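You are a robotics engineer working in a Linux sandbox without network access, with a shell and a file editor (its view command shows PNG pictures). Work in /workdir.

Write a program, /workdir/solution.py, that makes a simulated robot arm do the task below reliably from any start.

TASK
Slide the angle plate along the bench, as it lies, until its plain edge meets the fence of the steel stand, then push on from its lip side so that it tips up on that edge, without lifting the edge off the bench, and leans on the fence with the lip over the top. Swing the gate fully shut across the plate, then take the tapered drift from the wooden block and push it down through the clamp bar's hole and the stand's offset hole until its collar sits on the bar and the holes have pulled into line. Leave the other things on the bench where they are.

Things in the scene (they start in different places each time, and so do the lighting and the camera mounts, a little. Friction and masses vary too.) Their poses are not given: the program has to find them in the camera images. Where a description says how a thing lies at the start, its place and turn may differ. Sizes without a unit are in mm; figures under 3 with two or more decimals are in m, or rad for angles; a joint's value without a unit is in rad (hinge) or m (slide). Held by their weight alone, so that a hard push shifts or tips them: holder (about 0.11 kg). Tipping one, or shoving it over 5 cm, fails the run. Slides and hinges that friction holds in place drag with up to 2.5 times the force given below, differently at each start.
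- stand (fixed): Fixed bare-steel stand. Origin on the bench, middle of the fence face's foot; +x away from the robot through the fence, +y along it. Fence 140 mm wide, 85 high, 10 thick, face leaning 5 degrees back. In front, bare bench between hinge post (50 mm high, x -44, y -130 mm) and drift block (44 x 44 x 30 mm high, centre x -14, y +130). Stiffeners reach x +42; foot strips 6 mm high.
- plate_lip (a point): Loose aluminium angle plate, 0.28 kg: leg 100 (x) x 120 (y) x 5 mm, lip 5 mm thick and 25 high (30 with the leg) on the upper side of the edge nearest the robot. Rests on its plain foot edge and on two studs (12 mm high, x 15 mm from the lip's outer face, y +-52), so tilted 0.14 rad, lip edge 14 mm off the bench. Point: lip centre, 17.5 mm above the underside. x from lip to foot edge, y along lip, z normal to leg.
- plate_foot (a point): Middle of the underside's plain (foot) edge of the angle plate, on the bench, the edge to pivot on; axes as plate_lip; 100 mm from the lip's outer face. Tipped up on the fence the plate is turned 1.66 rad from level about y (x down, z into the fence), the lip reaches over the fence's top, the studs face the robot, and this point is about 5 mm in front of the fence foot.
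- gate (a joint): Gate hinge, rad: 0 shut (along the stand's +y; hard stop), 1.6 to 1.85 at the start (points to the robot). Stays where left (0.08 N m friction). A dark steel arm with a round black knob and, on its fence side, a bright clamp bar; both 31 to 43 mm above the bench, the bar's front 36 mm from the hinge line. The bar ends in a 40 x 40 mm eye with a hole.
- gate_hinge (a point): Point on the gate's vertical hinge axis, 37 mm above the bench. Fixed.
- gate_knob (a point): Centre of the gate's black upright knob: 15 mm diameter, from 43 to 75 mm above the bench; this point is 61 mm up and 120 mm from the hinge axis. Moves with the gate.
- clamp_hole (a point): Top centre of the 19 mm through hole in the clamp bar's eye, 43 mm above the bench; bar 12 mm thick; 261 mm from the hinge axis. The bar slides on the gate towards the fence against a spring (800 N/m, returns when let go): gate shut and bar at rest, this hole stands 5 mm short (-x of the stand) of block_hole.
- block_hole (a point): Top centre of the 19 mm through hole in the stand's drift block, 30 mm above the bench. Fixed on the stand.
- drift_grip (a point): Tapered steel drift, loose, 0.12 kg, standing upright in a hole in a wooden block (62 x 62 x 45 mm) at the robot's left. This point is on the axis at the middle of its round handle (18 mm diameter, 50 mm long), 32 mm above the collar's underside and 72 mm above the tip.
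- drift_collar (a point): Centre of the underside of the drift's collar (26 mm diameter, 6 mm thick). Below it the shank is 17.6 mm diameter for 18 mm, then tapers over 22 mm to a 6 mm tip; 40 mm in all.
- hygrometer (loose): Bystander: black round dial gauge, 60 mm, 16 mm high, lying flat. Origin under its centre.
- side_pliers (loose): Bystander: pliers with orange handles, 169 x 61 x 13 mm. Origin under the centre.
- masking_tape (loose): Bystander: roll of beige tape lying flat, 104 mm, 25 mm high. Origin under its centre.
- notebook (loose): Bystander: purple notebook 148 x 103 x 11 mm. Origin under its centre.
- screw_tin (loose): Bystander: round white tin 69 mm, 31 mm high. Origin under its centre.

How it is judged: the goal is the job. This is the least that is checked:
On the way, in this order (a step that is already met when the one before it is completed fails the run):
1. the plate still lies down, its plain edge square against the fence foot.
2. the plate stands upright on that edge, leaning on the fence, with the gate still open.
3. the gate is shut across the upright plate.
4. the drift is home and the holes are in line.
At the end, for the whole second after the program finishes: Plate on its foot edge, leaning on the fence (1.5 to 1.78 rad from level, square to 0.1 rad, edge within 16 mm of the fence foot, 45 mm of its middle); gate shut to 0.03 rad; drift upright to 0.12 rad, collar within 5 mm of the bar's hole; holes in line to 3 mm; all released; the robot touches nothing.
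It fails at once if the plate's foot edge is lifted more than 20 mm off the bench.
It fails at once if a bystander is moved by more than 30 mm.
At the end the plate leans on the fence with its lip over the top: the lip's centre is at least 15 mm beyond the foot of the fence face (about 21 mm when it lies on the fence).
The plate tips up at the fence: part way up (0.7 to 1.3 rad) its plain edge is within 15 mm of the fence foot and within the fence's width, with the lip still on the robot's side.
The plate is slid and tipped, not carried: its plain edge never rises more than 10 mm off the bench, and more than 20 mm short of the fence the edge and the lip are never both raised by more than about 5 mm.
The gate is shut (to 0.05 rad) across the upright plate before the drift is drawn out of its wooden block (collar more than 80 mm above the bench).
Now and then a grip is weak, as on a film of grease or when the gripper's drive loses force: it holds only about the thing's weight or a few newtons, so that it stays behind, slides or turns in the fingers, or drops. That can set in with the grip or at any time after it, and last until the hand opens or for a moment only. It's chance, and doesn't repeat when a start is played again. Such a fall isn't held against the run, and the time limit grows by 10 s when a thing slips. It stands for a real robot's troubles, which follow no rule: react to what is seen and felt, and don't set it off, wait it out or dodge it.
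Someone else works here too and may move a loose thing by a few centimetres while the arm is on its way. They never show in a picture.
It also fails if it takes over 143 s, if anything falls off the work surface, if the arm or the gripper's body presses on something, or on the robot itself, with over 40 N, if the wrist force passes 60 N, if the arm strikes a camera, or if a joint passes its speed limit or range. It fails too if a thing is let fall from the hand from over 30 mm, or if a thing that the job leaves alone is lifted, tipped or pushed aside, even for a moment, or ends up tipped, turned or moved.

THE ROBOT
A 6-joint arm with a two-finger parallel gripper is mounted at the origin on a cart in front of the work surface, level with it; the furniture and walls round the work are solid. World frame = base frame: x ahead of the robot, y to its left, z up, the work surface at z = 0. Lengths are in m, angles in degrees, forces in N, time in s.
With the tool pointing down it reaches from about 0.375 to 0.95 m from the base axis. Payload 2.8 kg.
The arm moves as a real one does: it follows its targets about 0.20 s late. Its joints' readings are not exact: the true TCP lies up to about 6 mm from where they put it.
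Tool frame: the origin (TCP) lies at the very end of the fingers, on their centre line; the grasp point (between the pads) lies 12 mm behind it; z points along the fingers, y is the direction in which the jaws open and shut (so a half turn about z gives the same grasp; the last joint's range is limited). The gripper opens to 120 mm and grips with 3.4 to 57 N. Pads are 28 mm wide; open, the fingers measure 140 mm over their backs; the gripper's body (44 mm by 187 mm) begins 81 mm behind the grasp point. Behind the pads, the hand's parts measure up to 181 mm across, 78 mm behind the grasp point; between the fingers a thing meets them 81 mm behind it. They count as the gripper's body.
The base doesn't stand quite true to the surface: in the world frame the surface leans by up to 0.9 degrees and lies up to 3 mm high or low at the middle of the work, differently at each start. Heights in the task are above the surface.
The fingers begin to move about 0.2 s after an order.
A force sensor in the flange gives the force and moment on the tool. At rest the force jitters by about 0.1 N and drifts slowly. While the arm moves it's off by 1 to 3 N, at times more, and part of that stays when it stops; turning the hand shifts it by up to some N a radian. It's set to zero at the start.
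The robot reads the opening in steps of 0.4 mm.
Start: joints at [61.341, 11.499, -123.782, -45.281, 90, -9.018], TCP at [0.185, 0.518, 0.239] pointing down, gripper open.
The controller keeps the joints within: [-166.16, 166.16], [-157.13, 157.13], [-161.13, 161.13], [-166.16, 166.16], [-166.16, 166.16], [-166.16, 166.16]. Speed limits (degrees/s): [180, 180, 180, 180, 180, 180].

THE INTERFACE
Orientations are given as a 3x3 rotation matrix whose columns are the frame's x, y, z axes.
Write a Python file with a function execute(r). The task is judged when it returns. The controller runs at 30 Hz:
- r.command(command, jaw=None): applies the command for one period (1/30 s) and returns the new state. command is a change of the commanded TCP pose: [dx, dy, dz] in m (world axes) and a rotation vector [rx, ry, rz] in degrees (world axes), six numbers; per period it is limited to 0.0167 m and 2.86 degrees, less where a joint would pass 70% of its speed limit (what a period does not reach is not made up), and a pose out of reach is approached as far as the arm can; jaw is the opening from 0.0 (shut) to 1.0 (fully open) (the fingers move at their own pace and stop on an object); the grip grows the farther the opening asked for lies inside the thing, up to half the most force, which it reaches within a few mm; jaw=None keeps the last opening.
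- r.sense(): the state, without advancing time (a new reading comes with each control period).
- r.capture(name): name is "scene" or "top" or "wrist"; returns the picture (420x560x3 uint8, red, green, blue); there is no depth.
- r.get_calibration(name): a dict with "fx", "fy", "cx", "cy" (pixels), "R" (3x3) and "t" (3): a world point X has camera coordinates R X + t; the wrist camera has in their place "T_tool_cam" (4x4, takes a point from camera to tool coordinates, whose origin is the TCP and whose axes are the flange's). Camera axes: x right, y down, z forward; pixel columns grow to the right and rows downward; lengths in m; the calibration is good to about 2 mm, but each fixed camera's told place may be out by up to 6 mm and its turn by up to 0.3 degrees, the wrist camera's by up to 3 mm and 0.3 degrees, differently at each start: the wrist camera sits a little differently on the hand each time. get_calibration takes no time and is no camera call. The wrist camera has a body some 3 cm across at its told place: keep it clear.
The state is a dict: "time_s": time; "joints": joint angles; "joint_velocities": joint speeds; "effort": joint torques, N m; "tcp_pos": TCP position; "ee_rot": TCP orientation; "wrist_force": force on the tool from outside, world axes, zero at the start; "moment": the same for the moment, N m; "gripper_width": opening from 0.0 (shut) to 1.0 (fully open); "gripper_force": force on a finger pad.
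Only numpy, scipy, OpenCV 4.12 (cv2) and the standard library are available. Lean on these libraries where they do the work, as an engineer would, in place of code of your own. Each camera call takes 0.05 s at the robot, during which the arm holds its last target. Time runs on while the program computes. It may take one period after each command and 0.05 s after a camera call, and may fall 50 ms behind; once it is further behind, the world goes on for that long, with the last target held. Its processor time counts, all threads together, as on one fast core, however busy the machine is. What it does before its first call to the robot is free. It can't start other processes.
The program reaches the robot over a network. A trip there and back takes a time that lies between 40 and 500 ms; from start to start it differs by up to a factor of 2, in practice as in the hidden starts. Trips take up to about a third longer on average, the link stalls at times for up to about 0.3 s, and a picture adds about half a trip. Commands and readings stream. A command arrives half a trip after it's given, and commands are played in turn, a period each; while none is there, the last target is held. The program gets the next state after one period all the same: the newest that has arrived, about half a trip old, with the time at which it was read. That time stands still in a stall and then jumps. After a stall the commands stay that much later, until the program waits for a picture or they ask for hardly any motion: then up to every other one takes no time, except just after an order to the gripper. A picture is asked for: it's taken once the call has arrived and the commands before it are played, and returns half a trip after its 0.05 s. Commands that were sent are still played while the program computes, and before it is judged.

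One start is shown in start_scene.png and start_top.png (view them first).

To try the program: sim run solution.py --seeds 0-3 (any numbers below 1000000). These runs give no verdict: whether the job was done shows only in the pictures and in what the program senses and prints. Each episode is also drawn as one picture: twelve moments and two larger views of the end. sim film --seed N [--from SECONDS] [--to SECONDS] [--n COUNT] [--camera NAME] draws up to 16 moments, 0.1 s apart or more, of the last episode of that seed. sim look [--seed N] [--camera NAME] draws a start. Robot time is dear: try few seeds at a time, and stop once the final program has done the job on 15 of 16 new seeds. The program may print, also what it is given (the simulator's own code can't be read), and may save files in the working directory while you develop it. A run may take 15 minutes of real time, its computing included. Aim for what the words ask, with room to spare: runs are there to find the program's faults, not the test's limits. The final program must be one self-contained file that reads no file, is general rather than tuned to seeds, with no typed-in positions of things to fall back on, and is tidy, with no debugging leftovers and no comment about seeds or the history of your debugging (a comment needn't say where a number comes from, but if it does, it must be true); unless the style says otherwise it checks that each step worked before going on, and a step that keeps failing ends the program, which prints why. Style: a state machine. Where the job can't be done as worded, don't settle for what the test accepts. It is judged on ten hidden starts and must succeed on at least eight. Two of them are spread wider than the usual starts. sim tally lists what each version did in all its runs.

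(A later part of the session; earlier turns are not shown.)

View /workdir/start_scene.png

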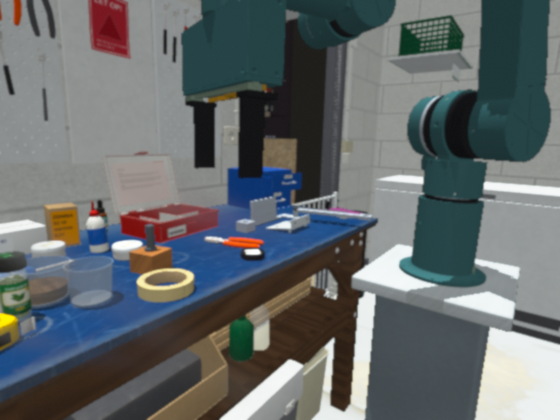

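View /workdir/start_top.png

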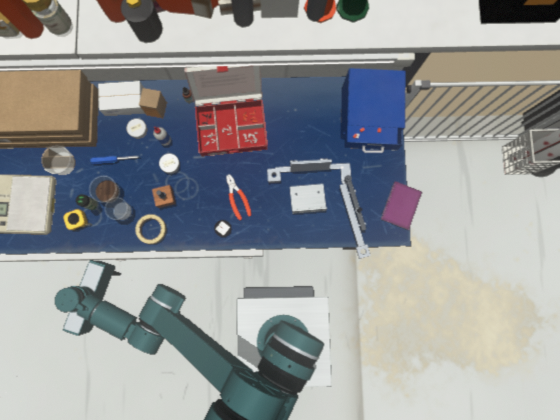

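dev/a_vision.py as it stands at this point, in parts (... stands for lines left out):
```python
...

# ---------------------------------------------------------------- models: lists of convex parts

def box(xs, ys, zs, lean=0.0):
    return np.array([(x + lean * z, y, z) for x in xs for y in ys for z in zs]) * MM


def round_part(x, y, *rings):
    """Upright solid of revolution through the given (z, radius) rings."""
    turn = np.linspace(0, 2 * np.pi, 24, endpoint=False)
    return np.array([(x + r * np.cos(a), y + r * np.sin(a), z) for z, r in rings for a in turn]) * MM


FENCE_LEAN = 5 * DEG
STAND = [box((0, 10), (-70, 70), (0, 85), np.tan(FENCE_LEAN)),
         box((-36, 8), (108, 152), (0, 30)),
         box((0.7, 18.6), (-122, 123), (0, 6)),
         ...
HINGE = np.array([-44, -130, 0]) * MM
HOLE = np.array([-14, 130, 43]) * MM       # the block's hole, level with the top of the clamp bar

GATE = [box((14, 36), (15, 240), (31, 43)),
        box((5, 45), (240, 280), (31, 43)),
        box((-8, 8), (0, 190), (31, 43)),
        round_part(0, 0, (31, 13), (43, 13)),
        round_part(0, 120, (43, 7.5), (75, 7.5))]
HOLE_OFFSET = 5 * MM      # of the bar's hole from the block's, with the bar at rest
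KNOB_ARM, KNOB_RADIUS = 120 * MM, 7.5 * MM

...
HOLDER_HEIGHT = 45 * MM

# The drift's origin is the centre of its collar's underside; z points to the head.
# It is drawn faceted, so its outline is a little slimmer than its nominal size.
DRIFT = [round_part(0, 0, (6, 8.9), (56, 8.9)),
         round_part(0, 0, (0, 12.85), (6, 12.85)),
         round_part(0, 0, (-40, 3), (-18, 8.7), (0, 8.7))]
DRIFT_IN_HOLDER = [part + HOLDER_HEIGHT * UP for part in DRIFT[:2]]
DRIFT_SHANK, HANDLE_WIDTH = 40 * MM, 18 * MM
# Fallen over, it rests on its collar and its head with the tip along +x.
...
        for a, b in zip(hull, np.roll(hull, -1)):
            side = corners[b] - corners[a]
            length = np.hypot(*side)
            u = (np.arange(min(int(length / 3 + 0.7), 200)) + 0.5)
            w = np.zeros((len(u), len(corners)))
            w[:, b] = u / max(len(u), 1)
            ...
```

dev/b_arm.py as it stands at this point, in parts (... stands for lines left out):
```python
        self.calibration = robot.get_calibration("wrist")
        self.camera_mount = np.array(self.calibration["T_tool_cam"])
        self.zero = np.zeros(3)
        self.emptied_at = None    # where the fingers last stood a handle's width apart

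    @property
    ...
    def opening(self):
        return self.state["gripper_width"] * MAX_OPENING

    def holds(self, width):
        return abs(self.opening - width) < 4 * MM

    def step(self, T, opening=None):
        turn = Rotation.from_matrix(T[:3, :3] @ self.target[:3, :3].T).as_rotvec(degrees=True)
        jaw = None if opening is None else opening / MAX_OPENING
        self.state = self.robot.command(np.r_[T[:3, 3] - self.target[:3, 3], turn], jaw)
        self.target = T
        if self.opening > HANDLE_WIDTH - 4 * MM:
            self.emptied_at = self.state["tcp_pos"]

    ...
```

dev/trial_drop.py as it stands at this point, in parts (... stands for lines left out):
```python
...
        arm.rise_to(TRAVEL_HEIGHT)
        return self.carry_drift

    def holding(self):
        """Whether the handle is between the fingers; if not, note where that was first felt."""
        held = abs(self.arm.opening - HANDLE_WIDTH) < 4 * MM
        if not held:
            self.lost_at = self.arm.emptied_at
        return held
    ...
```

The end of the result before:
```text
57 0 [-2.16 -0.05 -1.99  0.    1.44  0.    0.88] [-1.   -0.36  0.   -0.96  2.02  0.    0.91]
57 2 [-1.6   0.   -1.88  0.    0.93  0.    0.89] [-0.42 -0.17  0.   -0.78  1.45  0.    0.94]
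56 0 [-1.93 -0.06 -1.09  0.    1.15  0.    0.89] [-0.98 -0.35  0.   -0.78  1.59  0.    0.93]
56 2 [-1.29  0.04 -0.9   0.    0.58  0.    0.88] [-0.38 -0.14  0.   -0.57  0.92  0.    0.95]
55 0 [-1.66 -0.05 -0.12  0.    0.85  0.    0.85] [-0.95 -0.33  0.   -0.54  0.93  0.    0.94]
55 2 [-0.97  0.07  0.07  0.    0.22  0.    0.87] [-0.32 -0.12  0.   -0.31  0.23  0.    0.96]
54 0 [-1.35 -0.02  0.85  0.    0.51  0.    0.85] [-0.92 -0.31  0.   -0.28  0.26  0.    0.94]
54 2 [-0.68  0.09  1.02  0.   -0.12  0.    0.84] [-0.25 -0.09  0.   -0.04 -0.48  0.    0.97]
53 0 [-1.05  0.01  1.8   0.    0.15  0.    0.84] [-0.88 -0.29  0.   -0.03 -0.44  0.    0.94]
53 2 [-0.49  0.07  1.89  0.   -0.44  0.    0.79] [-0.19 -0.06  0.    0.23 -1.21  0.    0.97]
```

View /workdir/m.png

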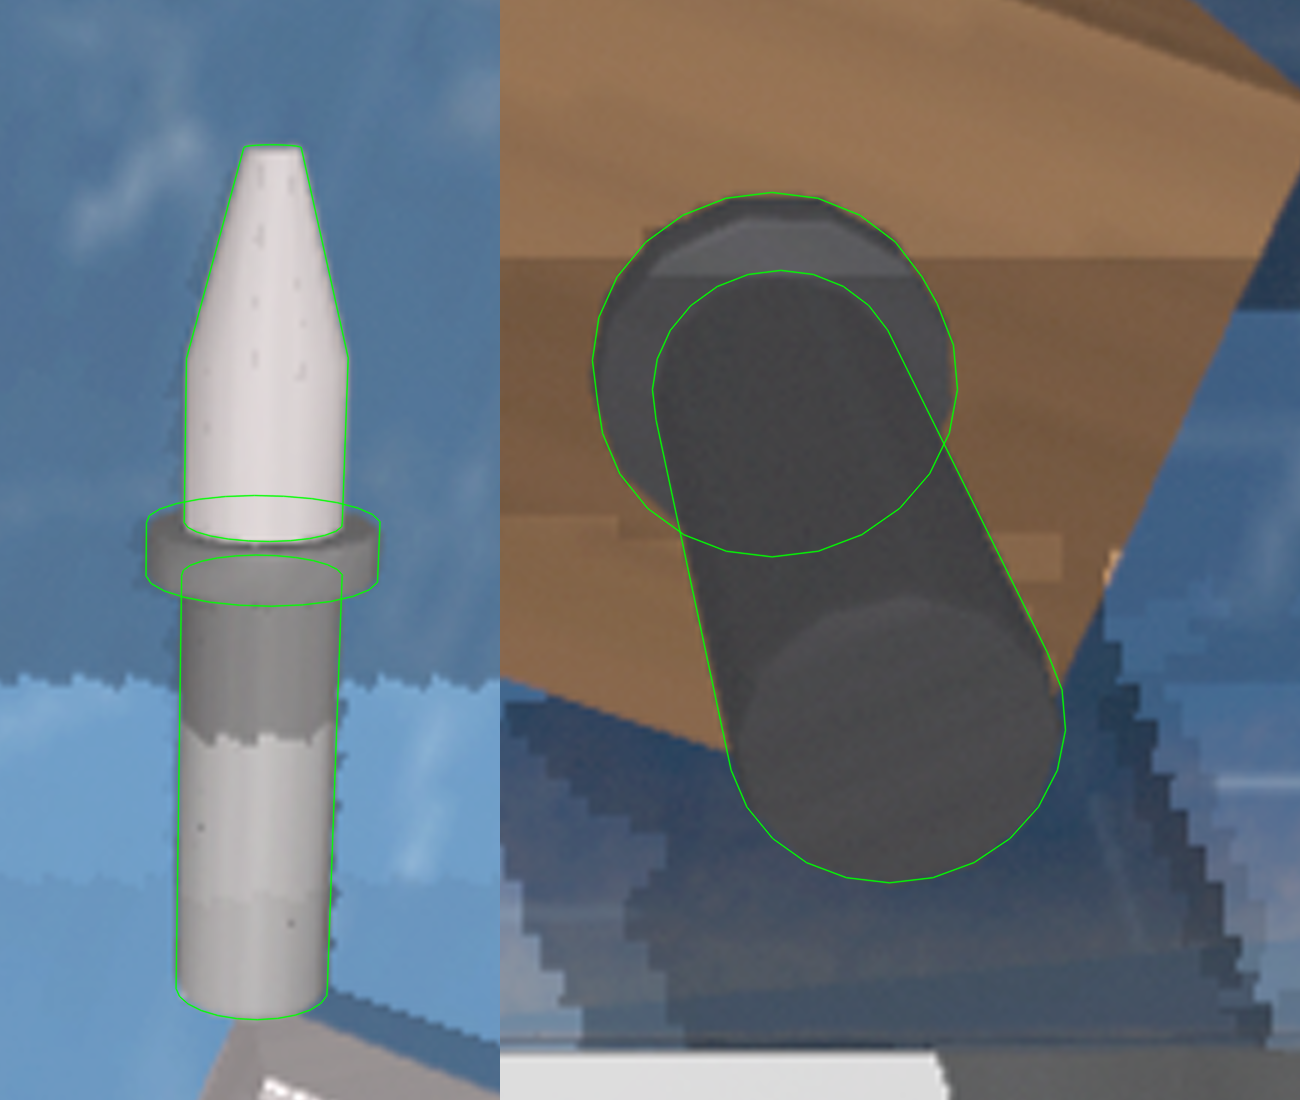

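```bash
cd /workdir; python3 - <<'E'
def rep(a,b):
    global s
    assert a in s,a
    s=s.replace(a,b)
s=open('dev/a_vision.py').read()
rep("(6, 8.9), (56, 8.9)","(6, 8.9), (55, 8.9)");rep("(0, 12.85), (6, 12.85)","(1, 12.85), (6, 12.85)")
rep("# It is drawn faceted, so its outline is a little slimmer than its nominal size.","# These sizes are its outline as the camera sees it, a little under the nominal ones.")
rep("DRIFT_IN_HOLDER = [part + HOLDER_HEIGHT * UP for part in DRIFT[:2]]","DRIFT_TOP = DRIFT[:2]\nDRIFT_IN_HOLDER = [part + HOLDER_HEIGHT * UP for part in DRIFT_TOP]")
rep("GATE = [box","# The gate's origin is on the bench under its hinge: clamp bar and eye, then arm, hub and knob.\nGATE = [box")
rep("STAND = [box","# Fence, drift block, foot strips, stiffeners' feet and hinge post.\nSTAND = [box")
rep("HOLE_OFFSET =","CLAMP_BAR, GATE_ARM = GATE[:2], GATE[2:]\nHOLE_OFFSET =")
rep("def box(xs, ys, zs, lean=0.0):\n",'def box(xs, ys, zs, lean=0.0):\n    """Corners of a box given in mm; `lean` shears it along x with height."""\n')
rep("through the given (z, radius) rings.","through the given (z, radius) rings, in mm.")
rep("            u = (np.arange(min(int(length / 3 + 0.7), 200)) + 0.5)","            u = np.arange(min(int(length / 3 + 0.7), 200)) + 0.5")
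open('dev/a_vision.py','w').write(s)

s=open('dev/b_arm.py').read()
rep('''    def holds(self, width):
        return abs(self.opening - width) < 4 * MM
''','''    @property
    def holding(self):
        return self.opening > EMPTY_OPENING and self.state["gripper_force"] > 0.1
''')
rep("if self.opening > HANDLE_WIDTH - 4 * MM:","if self.opening > EMPTY_OPENING:")
rep("# where the fingers last stood a handle's width apart","# where the hand was when the fingers last closed on nothing")
rep("\n\n\ndef ease","\nEMPTY_OPENING = HANDLE_WIDTH - 4 * MM\n\n\ndef ease")
open('dev/b_arm.py','w').write(s)

s=open('dev/c_job.py').read()
s=s.replace("arm.holds(HANDLE_WIDTH)","arm.holding").replace("DRIFT[:2]","DRIFT_TOP").replace("GATE[:2]","CLAMP_BAR").replace("GATE[2:]","GATE_ARM")
rep('''        self.not_holders = []
        self.lost_at = None
''','''        self.not_holders = []         # places where the wrist camera found no wooden block
        self.looks = [self.aim_at_drift]      # the states still to try in search of the drift
        self.bench_spots = []
''')
rep('''        contact = arm.creep(forward, 9 * MM, 4)
        self.say(f"DBG gate stop {dbg(relative(self.behind_knob(0), contact)) if contact is not None else None}")
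''','''        arm.creep(forward, 9 * MM, 4)
''')
rep("rough, score = search(view, HOLDER, turned(before, range(0, 90, 5)), 90 * MM, \"wood\",\n                              inlay=DRIFT_IN_HOLDER)","rough, _ = search(view, HOLDER, turned(before, range(0, 90, 5)), 90 * MM, \"wood\", inlay=DRIFT_IN_HOLDER)")
rep("DBG holder {score:.2f}","DBG holder")
rep('''            self.lost_at = self.holder[:3, 3]
            return self.retry(self.search_bench, "the drift is not in its block")''','''            return self.look_further("the drift is not in its block")''')
rep('''        arm.move(shifted(grip(), 50 * MM * UP), speed=0.12, opening=100 * MM)
''','''        beside_plate = distance(self.drift, self.plate) < 0.2
        arm.move(shifted(grip(), 60 * MM * UP), speed=0.12, opening=NARROW if beside_plate else 100 * MM)
        arm.hold(0.4 if beside_plate else 0)
''')
rep("GATE_SHUT =","NARROW = 46 * MM              # an opening that frees the drift and keeps clear of the upright plate\nGATE_SHUT =")
rep("arm.hold(0.7, opening=50 * MM)","arm.hold(0.7, opening=NARROW)")
a=s.index("        expected = arm.tcp @ self.in_hand"); b=s.index("        if share < 0.5:\n            return self.retry(self.carry_drift")
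s=s[:a]+'''        pads = arm.tcp @ self.in_hand @ pose(PAD_CENTRE * UP)
        slips = [pads @ pose(rotvec=(0, turn * DEG, 0)) @ pose(-(PAD_CENTRE + slide * MM) * UP)
                 for turn in (0, -10, 10, -22, 22) for slide in (0, 8, 16, 24, 32)]
        shank_in_view = abs(self.in_hand[2, 2]) < 0.8
        drift, share = best_fit(view, DRIFT if shank_in_view else DRIFT_TOP, slips, (2, 0.3, 3, 0, 2, 0), None,
                                enough=0.7 if shank_in_view else 0.78)
        self.say(f"DBG held {arm.state['gripper_force']:.1f} {share:.2f} {dbg(relative(slips[0], drift))}")
'''+s[b:]
rep("pads = pose((GRIP_HEIGHT + 16 * MM) * UP)","pads = pose(PAD_CENTRE * UP)")
rep("(self.drift @ pads)[:3, 3] - 16 * MM * UP","(self.drift @ pads)[:3, 3] - (PAD_CENTRE - GRIP_HEIGHT) * UP")
rep("NARROW = ","PAD_CENTRE = 32 * MM          # middle of the gripped length, likewise\nNARROW = ")
rep('''        if clear and arm.state["gripper_force"] > 0.5:
            contact = arm.creep(-UP, 16 * MM, 9)
            self.say(f"DBG seat {dbg(relative(self.tool_for(0), contact)) if contact is not None else None}")
''','''        if clear and arm.holding:
            arm.creep(-UP, 16 * MM, 9)
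            self.say(f"DBG seat {dbg(relative(self.tool_for(0), arm.target))}")
''')
a=s.index("    def lose_drift"); b=s.index("    def see_lying_drift")
s=s[:a]+'''    def lose_drift(self, point, complaint):
        """Clear the hand away and plan where to look for a drift last known at `point`, nearest first."""
        self.arm.hold(0.4, opening=NARROW)
        self.arm.rise_to(TRAVEL_HEIGHT, speed=0.15)
        places = [(distance(self.holder, pose(point)), self.aim_at_drift),
                  (distance(pose(self.hole), pose(point)), self.look_in_clamp),
                  (35 * MM, self.search_bench)]
        self.bench_spots = [np.array([point[0] + dx, point[1] + dy, self.stand[2, 3]])
                            for dx, dy in ((0, 0), (0.14, 0), (-0.04, -0.2), (-0.04, 0.2))]
        self.looks = [state for _, state in sorted(places, key=lambda place: place[0])]
        self.looks += [self.search_bench] * (len(self.bench_spots) - 1)
        return self.look_further(complaint)

    def look_further(self, complaint):
        if not self.looks:
            raise Failure(f"the drift is nowhere to be seen; the last problem: {complaint}")
        return self.retry(self.looks.pop(0), complaint)

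    def look_in_clamp(self):
        self.arm.travel(tool_down(self.hole + (-15 * MM, 0, 0.1), 0), MAX_OPENING)
        if not self.see_drift_in(self.arm.view(), self.hole, None):
            return self.look_further("the drift is not in the clamp's hole")
        return self.take_drift

    def search_bench(self):
        spot = self.bench_spots.pop(0)
        self.arm.travel(within_reach(tool_down(spot + (-30 * MM, 0, 0.28), 0)), MAX_OPENING)
        if not self.see_lying_drift(self.arm.view(), level(spot, 0), 0.3):
            return self.look_further("the drift is not on this part of the bench")
        return self.pick_up_drift

'''+s[b:]
rep("rough, score = search(view, LYING_DRIFT","rough, _ = search(view, LYING_DRIFT")
rep('''                                  allowed=lambda p: in_work_area(p) and all(
                                      np.linalg.norm(p[:2] - q[:2]) > 35 * MM for q in tried))''','''                              allowed=lambda p: in_work_area(p) and all(
                                  np.linalg.norm(p[:2] - q[:2]) > 35 * MM for q in tried))''')
rep("DBG lying {score:.2f}","DBG lying")
rep("return best > 0.55","return best > 0.6")
a=s.index("    def lay_drift_ready"); b=s.index("    def regrip_aslant")
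s=s[:a]+'''    def across_drift(self, along, height):
        """Tool pose with the jaws across the lying drift's handle, `along` from the collar."""
        point = apply(self.drift, (-along, 0, 0)) + height * UP
        wanted = twist(tool_down(point, yaw_of(self.drift)))
        return tool_down(point, arm_heading(point) + np.clip(wanted, -MAX_TWIST, MAX_TWIST))

    def crowding(self, view, along, opening):
        """Share of the fingers' landing places that is not bare bench; 1 if the hand would meet the plate."""
        landing = self.across_drift(along, 0)
        lip = apply(relative(landing, self.plate), np.linspace((-0.1, -0.06, 0), (-0.1, 0.06, 0), 13))
        if (np.abs(lip[:, :2]) < HAND_HALF_SIZE).all(axis=1).any():
            return 1.0
        half = opening / MM / 2
        tips = [box((-15, 15), (side * half, side * (half + 11)), (0,)) for side in (-1, 1)]
        return 1 - view.bench[view.mask(placed(landing, tips)) > 0].mean()

    def pick_up_drift(self):
        """Pick the lying drift up and lay it where the plate was, its tip to the robot's left."""
        arm = self.arm
        arm.travel(within_reach(self.across_drift(30 * MM, TRAVEL_HEIGHT)), MAX_OPENING)
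        view = arm.view()
        if not self.see_lying_drift(view, self.drift, 80 * MM):
            return self.look_further("lost sight of the fallen drift")
        grips = [(along * MM, opening * MM) for opening in (40, 30) for along in (30, 24, 38, 46)]
        along, opening = min(grips, key=lambda grip: round(self.crowding(view, *grip), 1))
        self.say(f"DBG clutter {[round(float(self.crowding(view, *c)),2) for c in grips]}")
        if self.crowding(view, along, opening) > 0.3:
            raise Failure("the fallen drift lies too close to something else to be gripped")
        arm.move(self.across_drift(along, 110 * MM), opening=opening)
        arm.move(self.across_drift(along, 40 * MM), speed=0.15)
        arm.move(self.across_drift(along, 4 * MM), speed=0.05)
        arm.hold(0.25)
        arm.hold(0.8, opening=0)
        arm.rise_to(TRAVEL_HEIGHT, speed=0.15)
        spot = apply(self.stand, (-155 * MM, 35 * MM, 0))
        self.drift = level(spot, bearing(spot) + 100 * DEG)
        arm.travel(self.across_drift(along, 115 * MM))
        arm.move(self.across_drift(along, 30 * MM), speed=0.15)
        arm.settle()
        if not arm.holding:
            return self.lose_drift(arm.emptied_at, "the lying drift slipped out of the fingers")
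        arm.move(self.across_drift(along, 7 * MM), speed=0.04)
        return self.regrip_aslant

'''+s[b:]
rep("FINGER_BACK = 10 * MM\n","FINGER_BACK = 10 * MM\nHAND_HALF_SIZE = (26 * MM, 97 * MM)\n")
open('dev/c_job.py','w').write(s)
E
cat > dev/build.sh <<'E'
cd /workdir; cat dev/a_vision.py dev/b_arm.py dev/c_job.py dev/z_rec.py > dev/trial.py
cat dev/a_vision.py dev/b_arm.py dev/c_job.py | grep -v DBG > solution.py
E
sh dev/build.sh; cat solution.py; awk 'length>115{print FILENAME": "FNR}' solution.py
```

```text
"""Stand an angle plate up on a fence, shut a gate across it and pin the gate with a drift.

The top camera gives rough poses; models fitted to outlines in wrist pictures give fine ones.
The work itself is a state machine (class Job): each state acts, checks and names the next.
Poses are 4x4 matrices in the robot's frame; lengths are in m and angles in rad.
"""
import cv2
import numpy as np
from scipy.optimize import least_squares
from scipy.spatial.transform import Rotation

MM = 1e-3
DEG = np.pi / 180
UP = np.array([0.0, 0.0, 1.0])


# ---------------------------------------------------------------- poses

def pose(xyz=(0, 0, 0), rotvec=(0, 0, 0)):
    T = np.eye(4)
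    T[:3, :3] = cv2.Rodrigues(np.array(rotvec, float))[0]
    T[:3, 3] = xyz
    return T


def level(xyz, yaw):
    return pose(xyz, (0, 0, yaw))


def apply(T, points):
    return np.asarray(points, float) @ T[:3, :3].T + T[:3, 3]


def relative(frame, T):
    return np.linalg.inv(frame) @ T


def yaw_of(T):
    """Turn about z, read from the y axis so that pitch does not matter."""
    return np.arctan2(-T[0, 1], T[1, 1])


def pitch_of(T):
    return np.arctan2(-T[2, 0], T[2, 2])


def lean_of(T):
    return np.arccos(min(T[2, 2], 1))


def bearing(point):
    return np.arctan2(point[1], point[0])


def tool_down(xyz, yaw, slant=0.0):
    """Fingers pointing down; the wrist camera is on the side of `yaw`, and the fingers slant that way."""
    return level(xyz, yaw) @ pose(rotvec=(0, -slant, 0)) @ pose(rotvec=(np.pi, 0, 0))


def blend(A, B, u):
    turn = Rotation.from_matrix(B[:3, :3] @ A[:3, :3].T).as_rotvec()
    T = pose(A[:3, 3] + u * (B[:3, 3] - A[:3, 3]), u * turn)
    T[:3, :3] = T[:3, :3] @ A[:3, :3]
    return T


def shifted(T, offset):
    return pose(offset) @ T


# ---------------------------------------------------------------- models: lists of convex parts

def box(xs, ys, zs, lean=0.0):
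    """Corners of a box given in mm; `lean` shears it along x with height."""
    return np.array([(x + lean * z, y, z) for x in xs for y in ys for z in zs]) * MM


def round_part(x, y, *rings):
    """Upright solid of revolution through the given (z, radius) rings, in mm."""
    turn = np.linspace(0, 2 * np.pi, 24, endpoint=False)
    return np.array([(x + r * np.cos(a), y + r * np.sin(a), z) for z, r in rings for a in turn]) * MM


FENCE_LEAN = 5 * DEG
# Fence, drift block, foot strips, stiffeners' feet and hinge post.
STAND = [box((0, 10), (-70, 70), (0, 85), np.tan(FENCE_LEAN)),
         box((-36, 8), (108, 152), (0, 30)),
         box((0.7, 18.6), (-122, 123), (0, 6)),
         box((-44, 18.6), (-145, -112), (0, 6)),
         box((12, 41), (42.4, 67.6), (0, 6)),
         box((12, 41), (-67.6, -42.4), (0, 6)),
         round_part(-44, -130, (0, 17.7), (6, 17.7)),
         round_part(-44, -130, (6, 9), (50, 9))]
HINGE = np.array([-44, -130, 0]) * MM
HOLE = np.array([-14, 130, 43]) * MM       # the block's hole, level with the top of the clamp bar

# The gate's origin is on the bench under its hinge: clamp bar and eye, then arm, hub and knob.
GATE = [box((14, 36), (15, 240), (31, 43)),
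        box((5, 45), (240, 280), (31, 43)),
        box((-8, 8), (0, 190), (31, 43)),
        round_part(0, 0, (31, 13), (43, 13)),
        round_part(0, 120, (43, 7.5), (75, 7.5))]
CLAMP_BAR, GATE_ARM = GATE[:2], GATE[2:]
HOLE_OFFSET = 5 * MM      # of the bar's hole from the block's, with the bar at rest
KNOB_ARM, KNOB_RADIUS = 120 * MM, 7.5 * MM

# The plate's origin is the middle of its foot edge.
PLATE = [box((-100, 0), (-60, 60), (0, 5)), box((-100, -95), (-60, 60), (5, 30))]
PLATE_LENGTH, PLATE_THICKNESS, PLATE_REST = 100 * MM, 5 * MM, 0.14
LIP_CENTRE = np.array([-97.5, 0, 17.5]) * MM
PLATE_UPRIGHT = np.pi / 2 + FENCE_LEAN
STUDS = [round_part(-85, y, (-12, 2), (-9, 4.5), (0, 4.5)) for y in (-52, 52)]
LYING_PLATE = [apply(pose(rotvec=(0, PLATE_REST, 0)), part) for part in PLATE]

HOLDER = [box((-31, 31), (-31, 31), (0, 45))]
HOLDER_HEIGHT = 45 * MM

# The drift's origin is the centre of its collar's underside; z points to the head.
# These sizes are its outline as the camera sees it, a little under the nominal ones.
DRIFT = [round_part(0, 0, (6, 8.9), (55, 8.9)),
         round_part(0, 0, (1, 12.85), (6, 12.85)),
         round_part(0, 0, (-40, 3), (-18, 8.7), (0, 8.7))]
DRIFT_TOP = DRIFT[:2]
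DRIFT_IN_HOLDER = [part + HOLDER_HEIGHT * UP for part in DRIFT_TOP]
DRIFT_SHANK, HANDLE_WIDTH = 40 * MM, 18 * MM
# Fallen over, it rests on its collar and its head with the tip along +x.
DRIFT_LYING = pose((0, 0, 13.4 * MM), (0, -94.6 * DEG, 0))
LYING_DRIFT = [apply(DRIFT_LYING, part) for part in DRIFT]

MAX_OPENING, PAD_HALF_WIDTH = 120 * MM, 14 * MM


def fingers(opening):
    """Finger blades and pads in the tool frame."""
    h = opening / MM / 2
    return [part for s in (-1, 1) for part in (
        np.vstack([box((-13.5, 13.5), (s * (h + 3.6), s * (h + 9.5)), (0,)),
                   box((-14, 14), (s * (h + 3.6), s * (h + 11.6)), (-80,))]),
        box((-13, 13), (s * (h + 0.2), s * (h + 3.6)), (-48, -2.5)))]


def placed(T, parts):
    return [apply(T, part) for part in parts]


# ---------------------------------------------------------------- vision

HAND_ROWS = 70            # the hand's body fills the bottom of a wrist picture


class View:
    """A picture with its camera model.

    `cues` maps a material to two images that are higher on it than beside it: one that
    ignores shadows, to pick an edge, and one that is linear in colour, to place it exactly.
    """

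    def __init__(self, image, calibration, camera_pose, hand=None):
        c = calibration
        self.K = np.array([[c["fx"], 0, c["cx"]], [0, c["fy"], c["cy"]], [0, 0, 1]])
        self.camera = camera_pose
        self.shape = image.shape[:2]
        rgb = image.astype(np.float32)
        hsv = cv2.cvtColor(image, cv2.COLOR_RGB2HSV)
        grey = (hsv[..., 1] < 45) & (hsv[..., 2] > 90) & (hsv[..., 2] < 250)
        if grey.sum() > 300:
            white = np.median(rgb[grey], axis=0)
            rgb *= white.mean() / white
        self.rgb = rgb
        red, green, blue = cv2.split(rgb)
        value = cv2.max(cv2.max(red, green), blue)
        chroma = value - cv2.min(cv2.min(red, green), blue)
        hue = cv2.cvtColor(rgb, cv2.COLOR_RGB2HSV)[..., 0]
        wood_hue = np.clip((16 - np.abs(hue - 26)) / 9, 0, 1)
        self.cues = {"metal": (-chroma / (value + 15), -chroma),
                     "wood": (wood_hue * chroma / (value + 100), red - blue),
                     "black": (-np.log(value + 5), -value)}
        self.bench = (blue - red) / (value + 15) > 0.15
        self.hidden = np.zeros(self.shape, np.uint8)
        if hand is not None:
            self.hidden[-HAND_ROWS:] = 1
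            self.hidden |= cv2.dilate(self.mask(hand), np.ones((5, 5), np.uint8))

    def project(self, points):
        q = (points - self.camera[:3, 3]) @ self.camera[:3, :3] @ self.K.T
        return q[..., :2] / np.maximum(q[..., 2:], 0.01)

    def point_at(self, pixel, z):
        """Where a pixel's ray meets the height z."""
        ray = np.linalg.solve(self.K, [pixel[0], pixel[1], 1.0]) @ self.camera[:3, :3].T
        return self.camera[:3, 3] + ray * (z - self.camera[2, 3]) / ray[2]

    def mask(self, parts):
        mask = np.zeros(self.shape, np.uint8)
        for part in parts:
            fill_hull(mask, self.project(part))
        return mask


def fill_hull(canvas, pixels):
    cv2.fillConvexPoly(canvas, cv2.convexHull(np.int32(np.round(pixels * 16))), 1, shift=4)


def sample(image, pixels, outside=0):
    pixels = pixels.astype(np.float32)
    return cv2.remap(image, pixels[..., 0], pixels[..., 1], cv2.INTER_LINEAR,
                     borderMode=cv2.BORDER_CONSTANT, borderValue=outside)


def outline(view, parts, others):
    """Points on the free outline of `parts`, as weights on their corners, with outward normals."""
    corners = view.project(np.vstack(parts))
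    weights, normals, first = [], [], 0
    for part in parts:
        hull = first + cv2.convexHull(np.float32(corners[first:first + len(part)]),
                                      returnPoints=False).ravel()
        first += len(part)
        for a, b in zip(hull, np.roll(hull, -1)):
            side = corners[b] - corners[a]
            length = np.hypot(*side)
            u = np.arange(min(int(length / 3 + 0.7), 200)) + 0.5
            w = np.zeros((len(u), len(corners)))
            w[:, b] = u / max(len(u), 1)
            w[:, a] = 1 - w[:, b]
            weights.append(w)
            normals.append(np.tile(np.array([side[1], -side[0]]) / max(length, 1e-6), (len(u), 1)))
    weights, normals = np.vstack(weights), np.vstack(normals)
    if not len(weights):
        return weights, normals
    probes = (weights @ corners)[:, None] + normals[:, None] * np.array([-3, 2, 4])[:, None]
    covered = sample(view.mask(list(parts) + list(others)), probes[:, 1:], outside=1).any(axis=1)
    free = ~covered & ~sample(view.hidden, probes, outside=1).any(axis=1)
    return weights[free], normals[free]


def find_edges(view, material, points, normals, reach):
    """Distance along each normal to the material's edge, and whether there is one.

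    With no material, any change of colour is an edge.
    """
    steps = np.arange(-reach - 2, reach + 2.1, 0.5)
    line = points[:, None] + normals[:, None] * steps[:, None]
    if material:
        picker, placer = (sample(cue, line, np.nan) for cue in view.cues[material])
        contrast, drop = picker[:, :-6] - picker[:, 6:], -np.diff(placer, axis=1)
    else:
        colour = sample(view.rgb, line, np.nan)
        shade = np.log(colour + 10)
        contrast = np.minimum(0.4 * np.linalg.norm(shade[:, :-6] - shade[:, 6:], axis=2), 0.5)
        drop = np.linalg.norm(np.diff(colour, axis=1), axis=2)
    contrast = np.nan_to_num(contrast)[:, 1:-1]
    best = np.argmax(contrast * (1 - 0.4 * (steps[4:-4] / reach) ** 2), axis=1)
    rows = np.arange(len(points))
    near = best[:, None] + np.arange(8)
    drop = np.maximum(np.nan_to_num(drop), 0)[rows[:, None], near] ** 2 + 1e-9
    return (drop * (steps[near] + 0.25)).sum(axis=1) / drop.sum(axis=1), contrast[rows, best] > 0.13


def fit(view, parts, guess, freedom, material="metal", others=(), reaches=(10, 5, 3, 2)):
    """Fit a model's outline to the picture.

    `freedom` is how far the guess may be out along (mm) and about (degrees) its own axes.
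    Returns the pose and the share of the model's visible outline that lies on an edge.
    """
    scale = np.array(freedom, float) * ([MM] * 3 + [DEG] * 3)
    free = np.flatnonzero(scale)
    corners = np.vstack(parts)

    def pose_for(x):
        d = np.zeros(6)
        d[free] = x * scale[free]
        return guess @ pose(d[:3], d[3:])

    x, share = np.zeros(len(free)), 0.0
    for reach in reaches:
        weights, normals = outline(view, placed(pose_for(x), parts), others)
        if len(weights) < 12:
            return guess, 0.0
        points = weights @ view.project(apply(pose_for(x), corners))
        distance, found = find_edges(view, material, points, normals, reach)
        edges = (points + normals * distance[:, None])[found]
        weights, normals = weights[found], normals[found]

        def misses(x):
            return ((weights @ view.project(apply(pose_for(x), corners)) - edges) * normals).sum(axis=1)

        def robust(z):
            """Cauchy loss on the edges, plain squares on the pull towards the guess."""
            rho = np.array([np.log1p(z), 1 / (1 + z), np.zeros_like(z)])
            rho[0, -len(x):], rho[1, -len(x):] = z[-len(x):], 1
            return rho

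        x = least_squares(lambda x: np.r_[misses(x), x], x, loss=robust, f_scale=reach / 4,
                          max_nfev=12, ftol=1e-4).x
        share = np.count_nonzero(np.abs(misses(x)) < 1.2) / len(found)
    return pose_for(x), share


def best_fit(view, parts, guesses, *args, enough=0.88, **options):
    """The best of the fits from several guesses; one that is good `enough` ends the search."""
    best = (guesses[0], 0.0)
    for guess in guesses:
        best = max(best, fit(view, parts, guess, *args, **options), key=lambda result: result[1])
        if best[1] > enough:
            break
    return best


def search(view, parts, guesses, radius, material="metal", others=(), allowed=None, inlay=()):
    """Slide the outline of each guess up to `radius` over the picture.

    `inlay` are parts of another material that go with the model. Returns the best pose and its score.
    """
    centre = np.vstack(parts).mean(axis=0)
    anchor = apply(guesses[0], centre)
    pixel_size = np.linalg.norm(anchor - view.camera[:3, 3]) / view.K[0, 0]
    zoom = min(1.0, pixel_size / (2 * MM))
    span, rim = int(radius * zoom / pixel_size), max(2, round(7 * MM * zoom / pixel_size))
    cue = view.cues[material][0].copy()
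    unseen = (view.hidden | view.mask(others)) > 0
    cue[unseen] = np.median(cue[~unseen])
    cue = cv2.resize(cue, None, fx=zoom, fy=zoom, interpolation=cv2.INTER_AREA)
    best = (guesses[0], 0.0)
    for guess in guesses:
        shapes = [(view.project(part) + 0.5) * zoom - 0.5 for part in placed(guess, [*parts, *inlay])]
        low = np.floor(np.vstack(shapes).min(axis=0)) - rim
        size = np.int32(np.vstack(shapes).max(axis=0) - low) + rim + 1
        inside = np.zeros(size[::-1], np.uint8)
        other = inside.copy()
        for i, shape in enumerate(shapes):
            fill_hull(inside if i < len(parts) else other, shape - low)
        inside &= ~other
        beside = cv2.dilate(inside, np.ones((2 * rim + 1,) * 2, np.uint8)) - inside
        beside = beside + 4 * other
        template = np.float32(inside / inside.sum() - beside / beside.sum())
        window = cv2.warpAffine(cue, np.c_[np.eye(2), span - low], tuple(size + 2 * span),
                                flags=cv2.INTER_NEAREST, borderValue=float(np.median(cue)))
        scores = cv2.matchTemplate(window, template, cv2.TM_CCORR)
        middle = apply(guess, centre)
        for _ in range(20):
            _, score, _, at = cv2.minMaxLoc(scores)
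            if score <= best[1]:
                break
            point = view.point_at(view.project(middle) + (np.array(at) - span) / zoom, middle[2])
            if allowed is None or allowed(point):
                best = (shifted(guess, point - middle), score)
                break
            cv2.circle(scores, at, 2 * rim, 0, -1)
    return best


def turned(T, degrees, about=(0, 0, 0)):
    """Copies of a pose turned about its own z axis through the point `about`."""
    about = np.array(about, float)
    return [T @ level(about, a * DEG) @ pose(-about) for a in degrees]


# ---------------------------------------------------------------- the arm

RATE = 30
SPEED, TURN_RATE = 0.22, 65 * DEG
CREEP = 1.5 * MM          # per second: contact is stiff and is reported up to a second late
NEAREST_REACH, FARTHEST_REACH = 0.375, 0.85
WRIST_OFFSET, HAND_LENGTH, MAX_TWIST = 86 * MM, 240 * MM, 155 * DEG
< truncated lines 365-821 >
...d = self.stand[:3, 0]
        arm.creep(forward, 9 * MM, 4)
        arm.move(shifted(arm.target, -forward * 10 * MM))
        arm.rise_to(TRAVEL_HEIGHT)
        self.gate_angle = 0.0
        return self.check_gate

    def check_gate(self):
        """From above the holes: is the gate shut, and where exactly is the block's hole?"""
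        arm = self.arm
        arm.travel(self.over_stand(HOLE[0] - 20 * MM, HOLE[1] - 10 * MM, TRAVEL_HEIGHT), MAX_OPENING)
        view = arm.view()
        if not (self.see_hole(view) and self.see_gate(view, np.arange(0, 0.5, 0.04), self.plate_parts)):
            return self.retry(self.check_gate, "the outlines round the holes do not fit")
        if self.gate_angle > GATE_SHUT:
            return self.retry(self.shut_gate, f"the gate is still {self.gate_angle:.3f} rad open")
        return self.find_holder

    # ---- fetching the drift

    def find_holder(self):
        """Rough place of the wooden block; after a miss, from a new top picture with the arm aside."""
        if self.not_holders:
            self.arm.travel(self.over_stand(*HINGE[:2], 0.23))
            self.top = self.arm.overhead()

        def allowed(point):
            misses = sum(np.linalg.norm(point[:2] - p[:2]) < 50 * MM for p in self.not_holders)
            return in_work_area(point) and point[1] > 0 and misses < 2

        self.holder, score = search(self.top, HOLDER, turned(WORK_MIDDLE, range(0, 90, 10)), 0.7, "wood",
                                    allowed=allowed, inlay=DRIFT_IN_HOLDER)
        if score < 0.04:
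            raise Failure("no wooden block with a drift in the top picture")
        return self.aim_at_drift

    def aim_at_drift(self):
        """Look from just above the drift, and again if the block turns out to have been moved."""
        arm, before = self.arm, self.holder
        arm.rise_to(TRAVEL_HEIGHT)
        arm.travel(within_reach(tool_down(before[:3, 3] + (-15 * MM, 0, TRAVEL_HEIGHT), 0)), MAX_OPENING)
        view = arm.view()
        rough, _ = search(view, HOLDER, turned(before, range(0, 90, 5)), 90 * MM, "wood", inlay=DRIFT_IN_HOLDER)
        holder, share = fit(view, HOLDER, rough, (5, 5, 2, 0, 0, 4), "wood",
                            others=placed(rough, DRIFT_IN_HOLDER))
        if share < 0.5:
            self.not_holders.append(before[:3, 3])
            return self.retry(self.find_holder, "that was not the wooden block")
        self.holder = level(holder[:3, 3], 0)
        if distance(holder, before) > 25 * MM:
            return self.retry(self.aim_at_drift, "the wooden block has been moved")
        if not self.see_drift_in(view, apply(self.holder, HOLDER_HEIGHT * UP), "metal"):
            return self.look_further("the drift is not in its block")
        return self.take_drift

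    def see_drift_in(self, view, mouth, material):
        """Look for the drift standing in the hole whose mouth is given: right down, or stuck part way."""
        drift, share = fit(view, DRIFT_TOP, pose(mouth), (1.5, 1.5, 0, 2, 2, 0), material, reaches=(8, 4, 2))
        if share < 0.75:
            raised = pose(16 * MM * UP)
            leans = [(0, 0, 0)] + [(a * np.cos(b), a * np.sin(b), 0) for a in (0.17, 0.34)
                                   for b in np.arange(0, 6, np.pi / 3)]
            foot, leaning_share = best_fit(view, placed(raised, DRIFT_TOP), [pose(mouth, lean) for lean in leans],
                                           (1, 1, 6, 6, 6, 0), material)
            if leaning_share > share:
                drift, share = foot @ raised, leaning_share
        self.drift = drift
        return share > 0.65

    def take_drift(self):
        """Grip the standing drift's handle from above and draw it straight up."""
        arm = self.arm
        pads = pose(PAD_CENTRE * UP)

        def grip():
            return tool_down((self.drift @ pads)[:3, 3] - (PAD_CENTRE - GRIP_HEIGHT) * UP, 0)

        beside_plate = distance(self.drift, self.plate) < 0.2
        arm.move(shifted(grip(), 60 * MM * UP), speed=0.12, opening=NARROW if beside_plate else 100 * MM)
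        arm.hold(0.4 if beside_plate else 0)
        arm.move(grip(), speed=0.1)
        drift, share = fit(arm.view(), DRIFT_TOP, self.drift, (2, 2, 0, 1, 1, 0), None, reaches=(8, 4, 2))
        if share < 0.55:
            return self.lose_drift(self.drift[:3, 3], "the drift is not between the fingers")
        self.drift = drift
        held = pose((drift @ pads)[:3, 3], (0, pitch_of(drift), 0)) @ np.linalg.inv(pads)
        self.in_hand, self.insert_yaw = relative(grip(), held), 0.0
        arm.move(grip(), opening=30 * MM)
        arm.hold(0.3)
        arm.hold(0.7, opening=0)
        start = arm.target
        arm.follow(lambda u: shifted(start, (TRAVEL_HEIGHT + 10 * MM - start[2, 3]) * u * UP), 1.6)
        arm.settle()
        if not arm.holding:
            return self.lose_drift(self.drift[:3, 3], "the drift stayed behind")
        return self.carry_drift

    def tool_for(self, height, short=0.0):
        """Tool pose that holds the drift upright with its collar `height` above the clamp bar."""
        drift = level(self.hole - self.stand[:3, 0] * short + height * UP, self.insert_yaw)
        return drift @ np.linalg.inv(self.in_hand)

    def carry_drift(self):
        """Bring the drift's tip to the mouth of the bar's hole and see how it sits in the fingers."""
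        arm = self.arm
        arm.travel(self.tool_for(DRIFT_SHANK + 35 * MM, 4 * MM))
        arm.move(self.tool_for(DRIFT_SHANK + 5 * MM, 4 * MM), speed=0.06)
        view = arm.view(holding=True)
        if not arm.holding:
            return self.lose_drift(arm.emptied_at, "the drift slipped out of the fingers")
        pads = arm.tcp @ self.in_hand @ pose(PAD_CENTRE * UP)
        slips = [pads @ pose(rotvec=(0, turn * DEG, 0)) @ pose(-(PAD_CENTRE + slide * MM) * UP)
                 for turn in (0, -10, 10, -22, 22) for slide in (0, 8, 16, 24, 32)]
        shank_in_view = abs(self.in_hand[2, 2]) < 0.8
        drift, share = best_fit(view, DRIFT if shank_in_view else DRIFT_TOP, slips, (2, 0.3, 3, 0, 2, 0), None,
                                enough=0.7 if shank_in_view else 0.78)
        if share < 0.5:
            return self.retry(self.carry_drift, "cannot make out the drift in the fingers")
        self.in_hand = relative(arm.tcp, drift)
        if lean_of(drift) > 5 * DEG:
            return self.retry(self.carry_drift, "the drift has turned in the fingers")
        return self.insert_drift

    # ---- pinning the gate

    def insert_drift(self):
        """Enter the bar's hole, cross to the block's as the taper goes in, and push the collar home."""
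        arm = self.arm
        arm.tare()
        arm.move(self.tool_for(DRIFT_SHANK - 8 * MM, 3.5 * MM), speed=0.03)
        # A lighter grip lets the drift slide in the fingers rather than overload the wrist if it jams.
        light_grip = HANDLE_WIDTH - 0.7 * MM
        clear = (arm.move(self.tool_for(DRIFT_SHANK - 18 * MM), speed=0.02, opening=light_grip, limit=20)
                 and arm.move(self.tool_for(3.5 * MM), speed=0.02, limit=20))
        arm.settle()
        if clear and arm.holding:
            arm.creep(-UP, 16 * MM, 9)
        arm.hold(0.3)
        arm.hold(0.7, opening=NARROW)
        arm.move(arm.target @ pose(-50 * MM * UP), speed=0.12)
        arm.rise_to(TRAVEL_HEIGHT)
        return self.check_job

    def check_job(self):
        """Look from beside the hole, so that a drift standing proud would show."""
        arm = self.arm
        arm.travel(self.over_stand(-45 * MM, 40 * MM, 0.17), MAX_OPENING)
        view = arm.view()
        if not self.see_hole(view, others=placed(pose(self.hole), DRIFT)):
            return self.retry(self.check_job, "the outlines round the holes do not fit")
        seated = self.stand @ pose(HOLE)
        drift, share = fit(view, DRIFT_TOP, seated, (1.5, 0.3, 4, 3, 3, 0), None, reaches=(8, 4, 2))
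        if share < 0.6 or drift[2, 3] - seated[2, 3] > 3.5 * MM or lean_of(relative(seated, drift)) > 0.1:
            return self.lose_drift(self.hole, "the drift is not home")
        shut = self.stand @ level(HINGE, 0)
        others = placed(self.stand, STAND) + placed(shut, GATE_ARM) + placed(drift, DRIFT)
        bar, share = fit(view, CLAMP_BAR, shut @ pose((HOLE_OFFSET / 2, 0, 0)), (3, 0, 0, 0, 0, 0),
                         others=others + self.plate_parts)
        if share < 0.5 or relative(shut, bar)[0, 3] < HOLE_OFFSET - 3 * MM:
            return self.retry(self.check_job, "the holes are not seen to be in line")
        if not (self.see_upright_plate(view, others + placed(bar, CLAMP_BAR)) and self.plate_leans_on_fence()):
            return self.retry(self.check_job, "the plate is not seen leaning on the fence")
        return None

    # ---- a drift that got away

    def lose_drift(self, point, complaint):
        """Clear the hand away and plan where to look for a drift last known at `point`, nearest first."""
        self.arm.hold(0.4, opening=NARROW)
        self.arm.rise_to(TRAVEL_HEIGHT, speed=0.15)
        places = [(distance(self.holder, pose(point)), self.aim_at_drift),
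                  (distance(pose(self.hole), pose(point)), self.look_in_clamp),
                  (35 * MM, self.search_bench)]
        self.bench_spots = [np.array([point[0] + dx, point[1] + dy, self.stand[2, 3]])
                            for dx, dy in ((0, 0), (0.14, 0), (-0.04, -0.2), (-0.04, 0.2))]
        self.looks = [state for _, state in sorted(places, key=lambda place: place[0])]
        self.looks += [self.search_bench] * (len(self.bench_spots) - 1)
        return self.look_further(complaint)

    def look_further(self, complaint):
        if not self.looks:
            raise Failure(f"the drift is nowhere to be seen; the last problem: {complaint}")
        return self.retry(self.looks.pop(0), complaint)

    def look_in_clamp(self):
        self.arm.travel(tool_down(self.hole + (-15 * MM, 0, 0.1), 0), MAX_OPENING)
        if not self.see_drift_in(self.arm.view(), self.hole, None):
            return self.look_further("the drift is not in the clamp's hole")
        return self.take_drift

    def search_bench(self):
        spot = self.bench_spots.pop(0)
        self.arm.travel(within_reach(tool_down(spot + (-30 * MM, 0, 0.28), 0)), MAX_OPENING)
        if not self.see_lying_drift(self.arm.view(), level(spot, 0), 0.3):
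            return self.look_further("the drift is not on this part of the bench")
        return self.pick_up_drift

    def see_lying_drift(self, view, guess, radius):
        """Try the likeliest few places, each both ways round."""
        others = self.fixtures + self.plate_parts
        tried, best = [], 0.0
        for _ in range(4):
            rough, _ = search(view, LYING_DRIFT, turned(guess, range(0, 360, 8)), radius, others=others,
                              allowed=lambda p: in_work_area(p) and all(
                                  np.linalg.norm(p[:2] - q[:2]) > 35 * MM for q in tried))
            tried.append(apply(rough, (-12 * MM, 0, 0)))
            drift, share = best_fit(view, LYING_DRIFT, turned(rough, (0, 180), about=(-12 * MM, 0, 0)),
                                    (6, 6, 3, 0, 2, 6), others=others, reaches=(12, 6, 3, 2))
            if share > best:
                self.drift, best = drift, share
            if best > 0.75:
                break
        return best > 0.6

    def across_drift(self, along, height):
        """Tool pose with the jaws across the lying drift's handle, `along` from the collar."""
        point = apply(self.drift, (-along, 0, 0)) + height * UP
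        wanted = twist(tool_down(point, yaw_of(self.drift)))
        return tool_down(point, arm_heading(point) + np.clip(wanted, -MAX_TWIST, MAX_TWIST))

    def crowding(self, view, along, opening):
        """Share of the fingers' landing places that is not bare bench; 1 if the hand would meet the plate."""
        landing = self.across_drift(along, 0)
        lip = apply(relative(landing, self.plate), np.linspace((-0.1, -0.06, 0), (-0.1, 0.06, 0), 13))
        if (np.abs(lip[:, :2]) < HAND_HALF_SIZE).all(axis=1).any():
            return 1.0
        half = opening / MM / 2
        tips = [box((-15, 15), (side * half, side * (half + 11)), (0,)) for side in (-1, 1)]
        return 1 - view.bench[view.mask(placed(landing, tips)) > 0].mean()

    def pick_up_drift(self):
        """Pick the lying drift up and lay it where the plate was, its tip to the robot's left."""
        arm = self.arm
        arm.travel(within_reach(self.across_drift(30 * MM, TRAVEL_HEIGHT)), MAX_OPENING)
        view = arm.view()
        if not self.see_lying_drift(view, self.drift, 80 * MM):
            return self.look_further("lost sight of the fallen drift")
        grips = [(along * MM, opening * MM) for opening in (40, 30) for along in (30, 24, 38, 46)]
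        along, opening = min(grips, key=lambda grip: round(self.crowding(view, *grip), 1))
        if self.crowding(view, along, opening) > 0.3:
            raise Failure("the fallen drift lies too close to something else to be gripped")
        arm.move(self.across_drift(along, 110 * MM), opening=opening)
        arm.move(self.across_drift(along, 40 * MM), speed=0.15)
        arm.move(self.across_drift(along, 4 * MM), speed=0.05)
        arm.hold(0.25)
        arm.hold(0.8, opening=0)
        arm.rise_to(TRAVEL_HEIGHT, speed=0.15)
        spot = apply(self.stand, (-155 * MM, 35 * MM, 0))
        self.drift = level(spot, bearing(spot) + 100 * DEG)
        arm.travel(self.across_drift(along, 115 * MM))
        arm.move(self.across_drift(along, 30 * MM), speed=0.15)
        arm.settle()
        if not arm.holding:
            return self.lose_drift(arm.emptied_at, "the lying drift slipped out of the fingers")
        arm.move(self.across_drift(along, 7 * MM), speed=0.04)
        return self.regrip_aslant

    def regrip_aslant(self):
        """Let the drift lie between the fingers and take it aslant, so that the hand can turn it upright."""
        arm = self.arm
        grip = tool_down(apply(self.drift, (-27 * MM, 0, 10 * MM)), yaw_of(self.drift), slant=32 * DEG)
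        arm.hold(0.2)
        arm.hold(0.5, opening=32 * MM)
        arm.move(shifted(arm.target, 7 * MM * UP))
        arm.move(shifted(grip, 6 * MM * UP))
        arm.move(grip, speed=0.015)
        arm.hold(0.2)
        arm.hold(0.8, opening=0)
        self.in_hand = relative(grip, self.drift @ DRIFT_LYING)
        self.insert_yaw = bearing(self.hole) + 82 * DEG
        arm.rise_to(TRAVEL_HEIGHT, speed=0.15)
        if not arm.holding:
            return self.lose_drift(self.drift[:3, 3], "the slanted grip did not take the drift")
        return self.carry_drift


def execute(r):
    cv2.setNumThreads(1)
    try:
        Job(r).run()
        print("Done: the plate leans on the fence, the gate is shut and the drift is home.")
    except Failure as failure:
        print(f"Gave up: {failure}")
```

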